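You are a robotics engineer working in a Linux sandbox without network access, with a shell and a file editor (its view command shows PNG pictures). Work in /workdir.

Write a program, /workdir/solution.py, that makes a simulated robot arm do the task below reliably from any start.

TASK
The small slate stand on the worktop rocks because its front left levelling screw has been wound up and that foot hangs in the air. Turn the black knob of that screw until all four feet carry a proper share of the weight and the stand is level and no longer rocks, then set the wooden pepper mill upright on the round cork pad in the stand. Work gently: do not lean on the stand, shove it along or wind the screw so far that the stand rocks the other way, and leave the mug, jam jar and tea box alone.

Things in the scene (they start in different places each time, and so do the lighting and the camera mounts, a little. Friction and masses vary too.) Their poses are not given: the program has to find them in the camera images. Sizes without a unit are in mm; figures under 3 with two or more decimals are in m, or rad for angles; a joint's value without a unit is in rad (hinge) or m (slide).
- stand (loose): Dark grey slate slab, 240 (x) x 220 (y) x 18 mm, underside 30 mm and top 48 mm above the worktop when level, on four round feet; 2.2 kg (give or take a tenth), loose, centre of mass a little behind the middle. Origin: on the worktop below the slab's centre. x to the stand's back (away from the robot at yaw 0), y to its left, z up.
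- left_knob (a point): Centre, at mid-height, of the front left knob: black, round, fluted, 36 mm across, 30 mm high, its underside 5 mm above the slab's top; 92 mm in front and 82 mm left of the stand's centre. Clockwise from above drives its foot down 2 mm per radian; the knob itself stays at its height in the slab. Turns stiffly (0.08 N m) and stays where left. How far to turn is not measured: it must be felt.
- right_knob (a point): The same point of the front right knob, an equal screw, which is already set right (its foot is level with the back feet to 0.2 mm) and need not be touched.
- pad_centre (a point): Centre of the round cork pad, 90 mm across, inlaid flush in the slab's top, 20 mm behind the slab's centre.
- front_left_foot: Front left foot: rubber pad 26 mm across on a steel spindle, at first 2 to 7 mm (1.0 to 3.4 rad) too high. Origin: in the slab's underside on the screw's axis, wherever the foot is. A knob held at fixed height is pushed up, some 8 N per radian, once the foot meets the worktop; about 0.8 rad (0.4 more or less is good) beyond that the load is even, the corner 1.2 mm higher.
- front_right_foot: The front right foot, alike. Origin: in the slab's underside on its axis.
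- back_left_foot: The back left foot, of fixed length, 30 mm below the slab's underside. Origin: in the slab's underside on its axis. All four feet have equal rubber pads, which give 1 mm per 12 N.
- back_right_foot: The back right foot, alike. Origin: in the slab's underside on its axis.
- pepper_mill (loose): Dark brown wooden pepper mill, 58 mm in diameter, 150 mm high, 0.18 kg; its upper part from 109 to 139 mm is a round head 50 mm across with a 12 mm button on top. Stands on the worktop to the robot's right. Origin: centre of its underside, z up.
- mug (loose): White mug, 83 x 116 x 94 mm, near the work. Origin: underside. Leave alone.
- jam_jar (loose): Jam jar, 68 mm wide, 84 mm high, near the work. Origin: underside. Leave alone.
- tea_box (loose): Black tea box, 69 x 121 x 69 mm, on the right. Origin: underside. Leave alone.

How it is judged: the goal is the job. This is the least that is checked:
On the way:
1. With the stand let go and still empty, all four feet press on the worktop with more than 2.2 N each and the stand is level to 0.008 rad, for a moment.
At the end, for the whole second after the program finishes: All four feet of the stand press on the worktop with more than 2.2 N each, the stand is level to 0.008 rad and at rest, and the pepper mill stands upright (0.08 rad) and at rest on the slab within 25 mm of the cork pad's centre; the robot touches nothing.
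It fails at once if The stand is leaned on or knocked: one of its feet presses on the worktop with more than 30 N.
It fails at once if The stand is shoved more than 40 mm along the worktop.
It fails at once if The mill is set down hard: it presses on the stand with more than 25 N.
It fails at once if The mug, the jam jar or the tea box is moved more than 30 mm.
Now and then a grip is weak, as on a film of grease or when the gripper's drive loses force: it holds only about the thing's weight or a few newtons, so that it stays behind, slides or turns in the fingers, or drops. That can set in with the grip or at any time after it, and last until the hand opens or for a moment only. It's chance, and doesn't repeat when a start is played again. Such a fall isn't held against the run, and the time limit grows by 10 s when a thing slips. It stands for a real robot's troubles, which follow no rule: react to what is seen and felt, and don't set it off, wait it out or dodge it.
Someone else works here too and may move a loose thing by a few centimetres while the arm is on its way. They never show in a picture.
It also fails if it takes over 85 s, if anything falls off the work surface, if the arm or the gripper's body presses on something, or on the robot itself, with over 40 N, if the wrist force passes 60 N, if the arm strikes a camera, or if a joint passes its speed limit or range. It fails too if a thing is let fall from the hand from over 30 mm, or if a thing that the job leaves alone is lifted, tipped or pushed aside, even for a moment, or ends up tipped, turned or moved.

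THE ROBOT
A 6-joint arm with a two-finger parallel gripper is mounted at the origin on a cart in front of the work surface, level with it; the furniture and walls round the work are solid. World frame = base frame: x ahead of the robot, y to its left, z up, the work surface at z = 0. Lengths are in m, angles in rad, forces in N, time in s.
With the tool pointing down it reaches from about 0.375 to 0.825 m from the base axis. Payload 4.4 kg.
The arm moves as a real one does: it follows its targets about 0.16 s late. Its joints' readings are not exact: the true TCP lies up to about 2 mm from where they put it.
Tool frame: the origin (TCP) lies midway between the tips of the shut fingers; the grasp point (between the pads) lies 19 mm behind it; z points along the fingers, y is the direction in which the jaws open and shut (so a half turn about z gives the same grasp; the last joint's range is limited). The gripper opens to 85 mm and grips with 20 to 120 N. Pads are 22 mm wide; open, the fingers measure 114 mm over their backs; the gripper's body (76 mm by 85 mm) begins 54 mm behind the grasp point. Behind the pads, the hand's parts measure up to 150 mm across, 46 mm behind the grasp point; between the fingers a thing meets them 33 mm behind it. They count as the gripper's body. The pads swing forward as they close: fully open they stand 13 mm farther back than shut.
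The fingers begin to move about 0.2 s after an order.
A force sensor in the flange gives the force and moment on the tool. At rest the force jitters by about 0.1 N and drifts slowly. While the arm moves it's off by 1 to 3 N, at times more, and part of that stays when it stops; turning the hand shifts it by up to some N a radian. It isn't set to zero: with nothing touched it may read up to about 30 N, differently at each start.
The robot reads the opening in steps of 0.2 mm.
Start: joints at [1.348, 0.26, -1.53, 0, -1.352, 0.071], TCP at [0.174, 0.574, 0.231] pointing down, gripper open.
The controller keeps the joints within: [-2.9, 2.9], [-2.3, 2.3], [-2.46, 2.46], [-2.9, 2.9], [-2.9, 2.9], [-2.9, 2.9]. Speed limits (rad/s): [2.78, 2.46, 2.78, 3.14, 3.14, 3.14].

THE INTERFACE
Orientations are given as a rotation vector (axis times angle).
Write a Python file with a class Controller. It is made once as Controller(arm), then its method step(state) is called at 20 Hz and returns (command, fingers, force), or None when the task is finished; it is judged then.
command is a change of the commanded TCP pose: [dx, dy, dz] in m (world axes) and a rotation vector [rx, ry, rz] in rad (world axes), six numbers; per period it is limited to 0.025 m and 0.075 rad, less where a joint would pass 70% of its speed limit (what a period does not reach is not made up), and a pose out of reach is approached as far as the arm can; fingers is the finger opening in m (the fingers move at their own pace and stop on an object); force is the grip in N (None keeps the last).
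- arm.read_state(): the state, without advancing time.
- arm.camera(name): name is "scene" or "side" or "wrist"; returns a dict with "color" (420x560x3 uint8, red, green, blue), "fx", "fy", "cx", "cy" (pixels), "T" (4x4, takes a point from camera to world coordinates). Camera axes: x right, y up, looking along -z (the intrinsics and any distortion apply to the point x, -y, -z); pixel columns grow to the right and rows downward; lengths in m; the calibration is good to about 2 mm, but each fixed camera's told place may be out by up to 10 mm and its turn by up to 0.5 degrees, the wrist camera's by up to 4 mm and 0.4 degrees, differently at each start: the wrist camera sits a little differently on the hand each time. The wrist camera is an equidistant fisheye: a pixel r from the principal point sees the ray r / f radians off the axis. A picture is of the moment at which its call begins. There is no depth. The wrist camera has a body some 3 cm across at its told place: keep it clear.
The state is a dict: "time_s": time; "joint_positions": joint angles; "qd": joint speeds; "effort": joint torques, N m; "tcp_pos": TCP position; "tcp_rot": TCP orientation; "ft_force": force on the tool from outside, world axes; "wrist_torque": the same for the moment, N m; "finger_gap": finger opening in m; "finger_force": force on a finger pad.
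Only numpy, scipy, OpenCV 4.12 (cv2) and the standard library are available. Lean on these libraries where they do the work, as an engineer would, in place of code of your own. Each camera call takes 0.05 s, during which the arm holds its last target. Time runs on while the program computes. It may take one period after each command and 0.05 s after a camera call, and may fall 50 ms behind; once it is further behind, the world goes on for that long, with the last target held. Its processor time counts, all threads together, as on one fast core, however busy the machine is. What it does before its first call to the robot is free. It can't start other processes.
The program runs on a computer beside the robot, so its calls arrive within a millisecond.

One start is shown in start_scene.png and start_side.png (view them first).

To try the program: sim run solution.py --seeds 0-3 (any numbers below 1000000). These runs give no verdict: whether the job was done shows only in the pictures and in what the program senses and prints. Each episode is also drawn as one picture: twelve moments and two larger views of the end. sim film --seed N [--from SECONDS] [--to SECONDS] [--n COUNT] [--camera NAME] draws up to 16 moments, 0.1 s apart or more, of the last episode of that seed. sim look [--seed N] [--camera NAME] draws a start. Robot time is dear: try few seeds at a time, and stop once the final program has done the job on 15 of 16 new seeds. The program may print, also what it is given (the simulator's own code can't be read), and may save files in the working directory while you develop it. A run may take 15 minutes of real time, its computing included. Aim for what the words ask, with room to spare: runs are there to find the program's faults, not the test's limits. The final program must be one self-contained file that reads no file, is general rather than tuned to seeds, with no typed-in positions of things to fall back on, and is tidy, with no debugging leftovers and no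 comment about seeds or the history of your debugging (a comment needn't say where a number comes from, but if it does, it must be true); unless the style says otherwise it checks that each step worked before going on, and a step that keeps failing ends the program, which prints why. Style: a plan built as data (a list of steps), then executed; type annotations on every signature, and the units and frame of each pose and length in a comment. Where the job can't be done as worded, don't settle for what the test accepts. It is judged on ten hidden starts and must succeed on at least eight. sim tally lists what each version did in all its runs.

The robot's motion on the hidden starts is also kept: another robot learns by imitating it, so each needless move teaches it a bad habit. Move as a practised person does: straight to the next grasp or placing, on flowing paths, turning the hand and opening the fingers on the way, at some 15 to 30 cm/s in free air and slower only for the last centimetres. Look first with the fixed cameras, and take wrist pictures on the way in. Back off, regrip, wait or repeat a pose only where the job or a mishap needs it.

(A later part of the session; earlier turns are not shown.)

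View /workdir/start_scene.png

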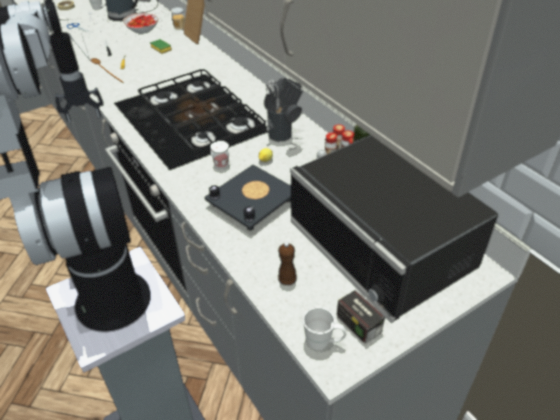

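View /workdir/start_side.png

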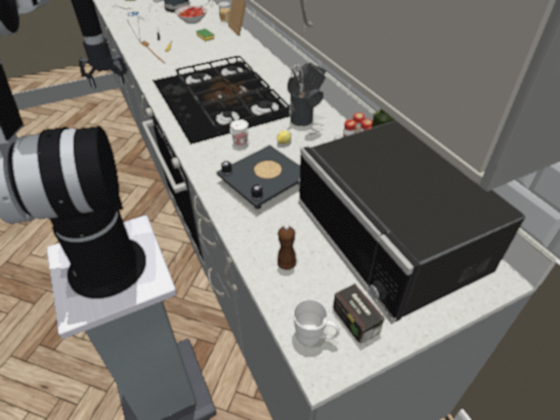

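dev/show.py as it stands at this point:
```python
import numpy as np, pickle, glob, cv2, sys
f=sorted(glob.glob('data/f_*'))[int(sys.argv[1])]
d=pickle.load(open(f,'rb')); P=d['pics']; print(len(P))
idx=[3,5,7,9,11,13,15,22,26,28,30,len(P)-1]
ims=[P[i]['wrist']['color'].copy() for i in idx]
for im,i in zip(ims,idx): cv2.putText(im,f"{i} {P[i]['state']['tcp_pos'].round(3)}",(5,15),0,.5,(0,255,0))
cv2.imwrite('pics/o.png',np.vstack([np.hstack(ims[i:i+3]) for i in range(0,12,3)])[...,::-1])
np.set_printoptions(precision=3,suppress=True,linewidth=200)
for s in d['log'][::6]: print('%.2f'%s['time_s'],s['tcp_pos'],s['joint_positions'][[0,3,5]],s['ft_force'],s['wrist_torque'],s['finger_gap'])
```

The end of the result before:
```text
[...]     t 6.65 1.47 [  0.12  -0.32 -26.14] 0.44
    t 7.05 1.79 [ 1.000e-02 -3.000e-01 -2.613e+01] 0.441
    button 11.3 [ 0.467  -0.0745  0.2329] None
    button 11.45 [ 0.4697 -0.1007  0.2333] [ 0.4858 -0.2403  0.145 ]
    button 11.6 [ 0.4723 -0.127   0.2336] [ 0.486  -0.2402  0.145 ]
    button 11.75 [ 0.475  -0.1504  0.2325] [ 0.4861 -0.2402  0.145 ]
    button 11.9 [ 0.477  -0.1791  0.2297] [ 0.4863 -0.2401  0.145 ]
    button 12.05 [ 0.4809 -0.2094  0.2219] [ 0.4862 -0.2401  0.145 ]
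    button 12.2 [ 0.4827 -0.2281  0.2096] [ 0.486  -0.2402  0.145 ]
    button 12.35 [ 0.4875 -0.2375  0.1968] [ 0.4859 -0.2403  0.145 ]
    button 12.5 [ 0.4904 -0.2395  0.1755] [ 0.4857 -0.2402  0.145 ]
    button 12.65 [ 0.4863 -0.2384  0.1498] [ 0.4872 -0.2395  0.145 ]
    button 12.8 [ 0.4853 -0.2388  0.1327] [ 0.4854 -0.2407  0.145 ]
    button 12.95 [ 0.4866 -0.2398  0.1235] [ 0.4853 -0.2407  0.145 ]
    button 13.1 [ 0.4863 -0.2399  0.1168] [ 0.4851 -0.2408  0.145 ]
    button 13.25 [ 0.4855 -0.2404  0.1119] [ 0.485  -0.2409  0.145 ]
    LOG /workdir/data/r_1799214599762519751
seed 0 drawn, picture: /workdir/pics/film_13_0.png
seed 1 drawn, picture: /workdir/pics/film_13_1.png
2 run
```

```bash
cd /workdir; cat > dev/plot.py <<'E'
import numpy as np, pickle, glob, cv2, sys
from scipy.spatial.transform import Rotation as R
def panel(x,ys,title,W=900,H=220,xl=None):
    im=np.full((H,W,3),255,'u1'); ys=[np.asarray(y,float) for y in ys]; x=np.asarray(x)
    lo=min(np.nanmin(y) for y in ys); hi=max(np.nanmax(y) for y in ys)+1e-6; x0,x1=xl or (x.min(),x.max())
    def tick(a,b,n):
        s=10**np.floor(np.log10((b-a)/n)); s*=next(k for k in(1,2,5,10) if (b-a)/(s*k)<=n); return np.arange(np.ceil(a/s)*s,b,s)
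    X=lambda v:(50+(v-x0)/(x1-x0)*(W-60)); Y=lambda v:(H-18-(v-lo)/(hi-lo)*(H-36))
    for v in tick(lo,hi,8): cv2.line(im,(50,int(Y(v))),(W,int(Y(v))),(225,)*3); cv2.putText(im,'%.3g'%v,(2,int(Y(v))+4),0,.38,(0,0,0))
    for v in tick(x0,x1,16): cv2.line(im,(int(X(v)),0),(int(X(v)),H-18),(225,)*3); cv2.putText(im,'%.3g'%v,(int(X(v))-8,H-4),0,.38,(0,0,0))
    for y,c in zip(ys,[(0,0,220),(0,150,0),(220,0,0),(0,0,0),(200,0,200)]): cv2.polylines(im,[np.c_[X(x),Y(y)].astype('i4')],False,c,1,cv2.LINE_AA)
    cv2.putText(im,title,(55,12),0,.45,(0,0,0)); return im
def load(f):
    L=pickle.load(open(f,'rb')); return {k:np.array([s[k] for s in L]) for k in L[0] if k!='cmd'}
if __name__=='__main__':
    fs=sorted(glob.glob('data/r_*.log'))[-int(sys.argv[1]):]; t0,t1=float(sys.argv[2]),float(sys.argv[3]); cols=[]
    for f in fs:
        d=load(f); m=(d['time_s']>=t0)&(d['time_s']<=t1); d={k:v[m] for k,v in d.items()}; t=d['time_s']; r=R.from_rotvec(d['tcp_rot']).inv()
        F=r.apply(d['ft_force']); M=r.apply(d['wrist_torque']); W=1800//len(fs)
        cols.append(np.vstack([panel(t,[d['ft_force'][:,2]-d['ft_force'][0,2]],'Fz '+f,W),panel(t,(F-F[0]).T[:2],'Ftool xy',W),panel(t,(M-M[0]).T,'Mtool',W),
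          panel(t,[d['joint_positions'][:,5]],'q6',W,120),panel(t,[d['finger_gap']*1000,d['finger_force']],'gap, force',W,160),panel(t,np.clip((d['tcp_pos']-d['target'][:,:3]).T*1000,-2,2),'pos-target',W),panel(t,[np.linalg.norm(np.gradient(d['tcp_pos'],t,axis=0),axis=1),d['tcp_pos'][:,2]],'speed,z',W)]))
    cv2.imwrite('pics/o.png',np.hstack(cols))
E
python3 dev/plot.py 2 3 23
```

View /workdir/pics/o.png

View /workdir/pics/film_13_0.png

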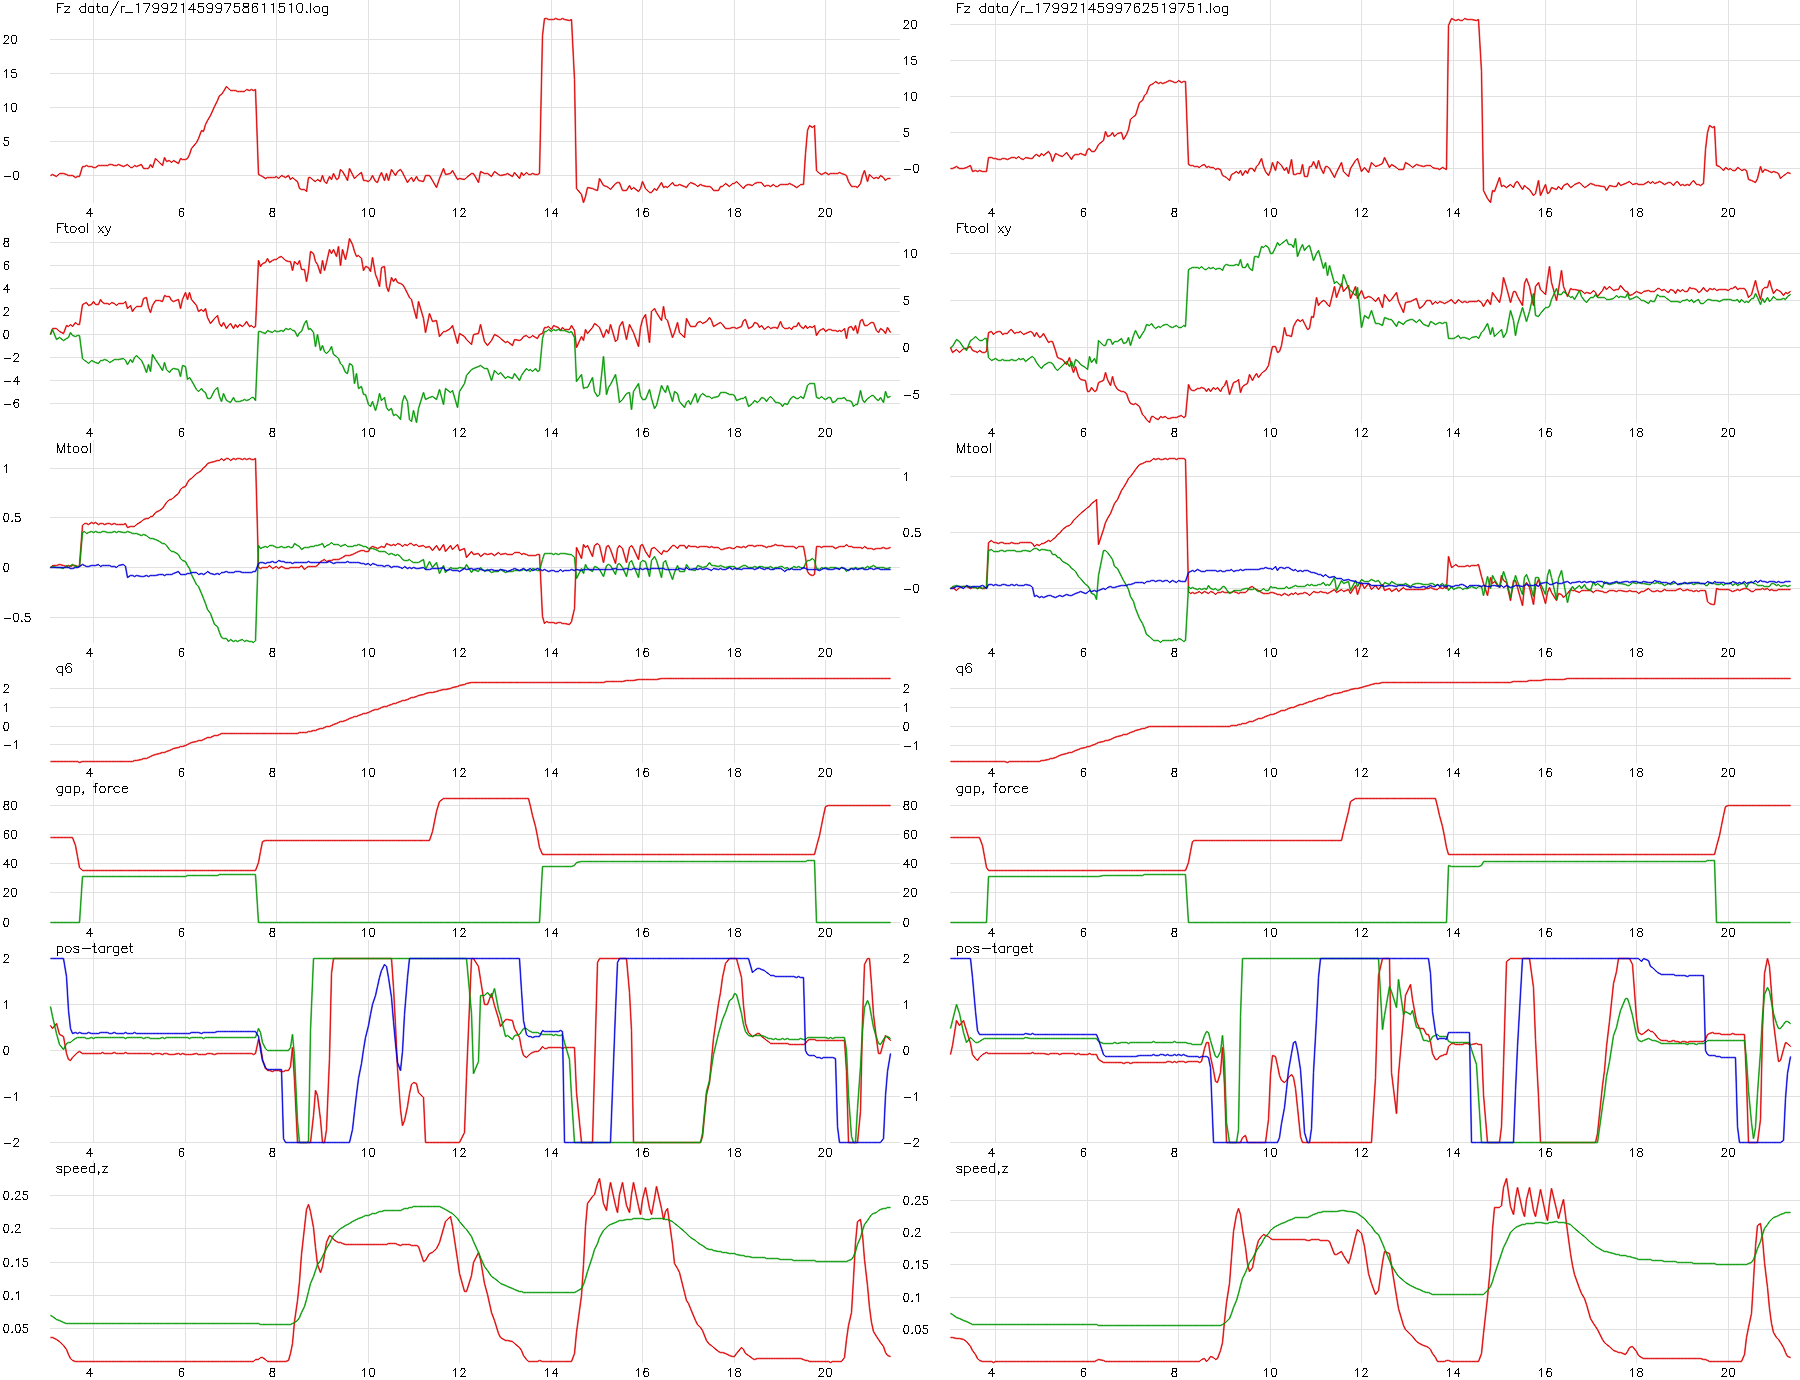

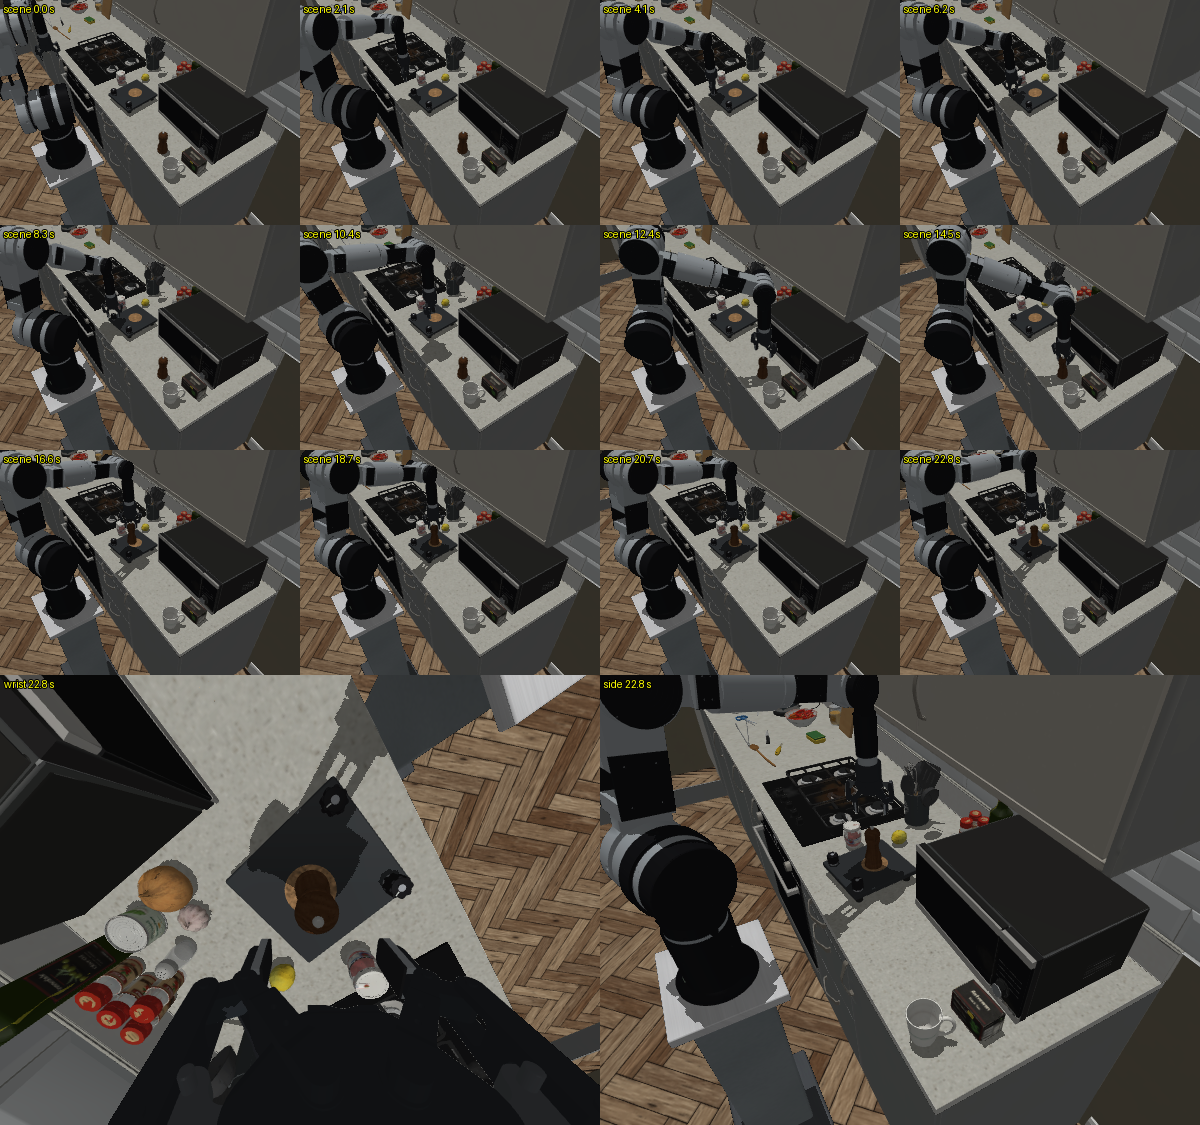

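```bash
cd /workdir; cat > dev/knob.py <<'E'
import sys; sys.path.insert(0,'dev')
from plot import *
np.set_printoptions(precision=3,suppress=True,linewidth=200)
cols=[]
for f,yaw,p0 in zip(sorted(glob.glob('data/r_*.log'))[:2],(.06,.236),(1.95,2.915)):
    d=load(f); i0=np.argmax(d['finger_force']>5); i1=i0+np.argmax(d['finger_force'][i0:]<5)
    F=d['ft_force']-d['ft_force'][i0-4:i0-1].mean(0); r=R.from_rotvec(d['tcp_rot']); Mt=r.inv().apply(d['wrist_torque']); M=r.apply(Mt-Mt[i0-4:i0-1].mean(0))
    lat=np.cross(M,[0,0,-1])/.177
    n=R.from_euler('z',yaw).apply([-.665,.747,0]); Q=F[:,2]-.56*lat@n; H=(d['tcp_pos'][:,2]-d['tcp_pos'][i0,2])*1000
    ph=d['joint_positions'][:,5]-d['joint_positions'][i0,5]; s=slice(i0-5,i1+4); t=d['time_s'][s]
    e=.128*Q+1.33*H; et=2*(ph-(p0-yaw-.8))
    cols.append(np.vstack([panel(t,[F[s,2],(lat@n)[s],Q[s],np.linalg.norm(lat,axis=1)[s]],'Fz Fn Q |lat|',H=350),panel(t,[H[s],e[s],np.maximum(et[s],-1)],'H, e, e by pointer',H=350)]))
cv2.imwrite('pics/o.png',np.hstack(cols))
P=pickle.load(open(sorted(glob.glob('data/r_*.pic'))[0],'rb'))
W=[p for p in P if p[0]=='wrist']; sel=[p for p in W if 4.9<p[1]['time_s']<5.2]+[p for p in W if p[1]['time_s']>14.3][::2]+[W[-1]]
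ims=[p[2]['color'] for p in sel][:12]; ims+=[ims[0]*0]*(12-len(ims))
cv2.imwrite('pics/o2.png',np.vstack([np.hstack(ims[i:i+3]) for i in range(0,12,3)])[...,::-1])
E
python3 dev/knob.py
```

View /workdir/pics/o.png

View /workdir/pics/o2.png

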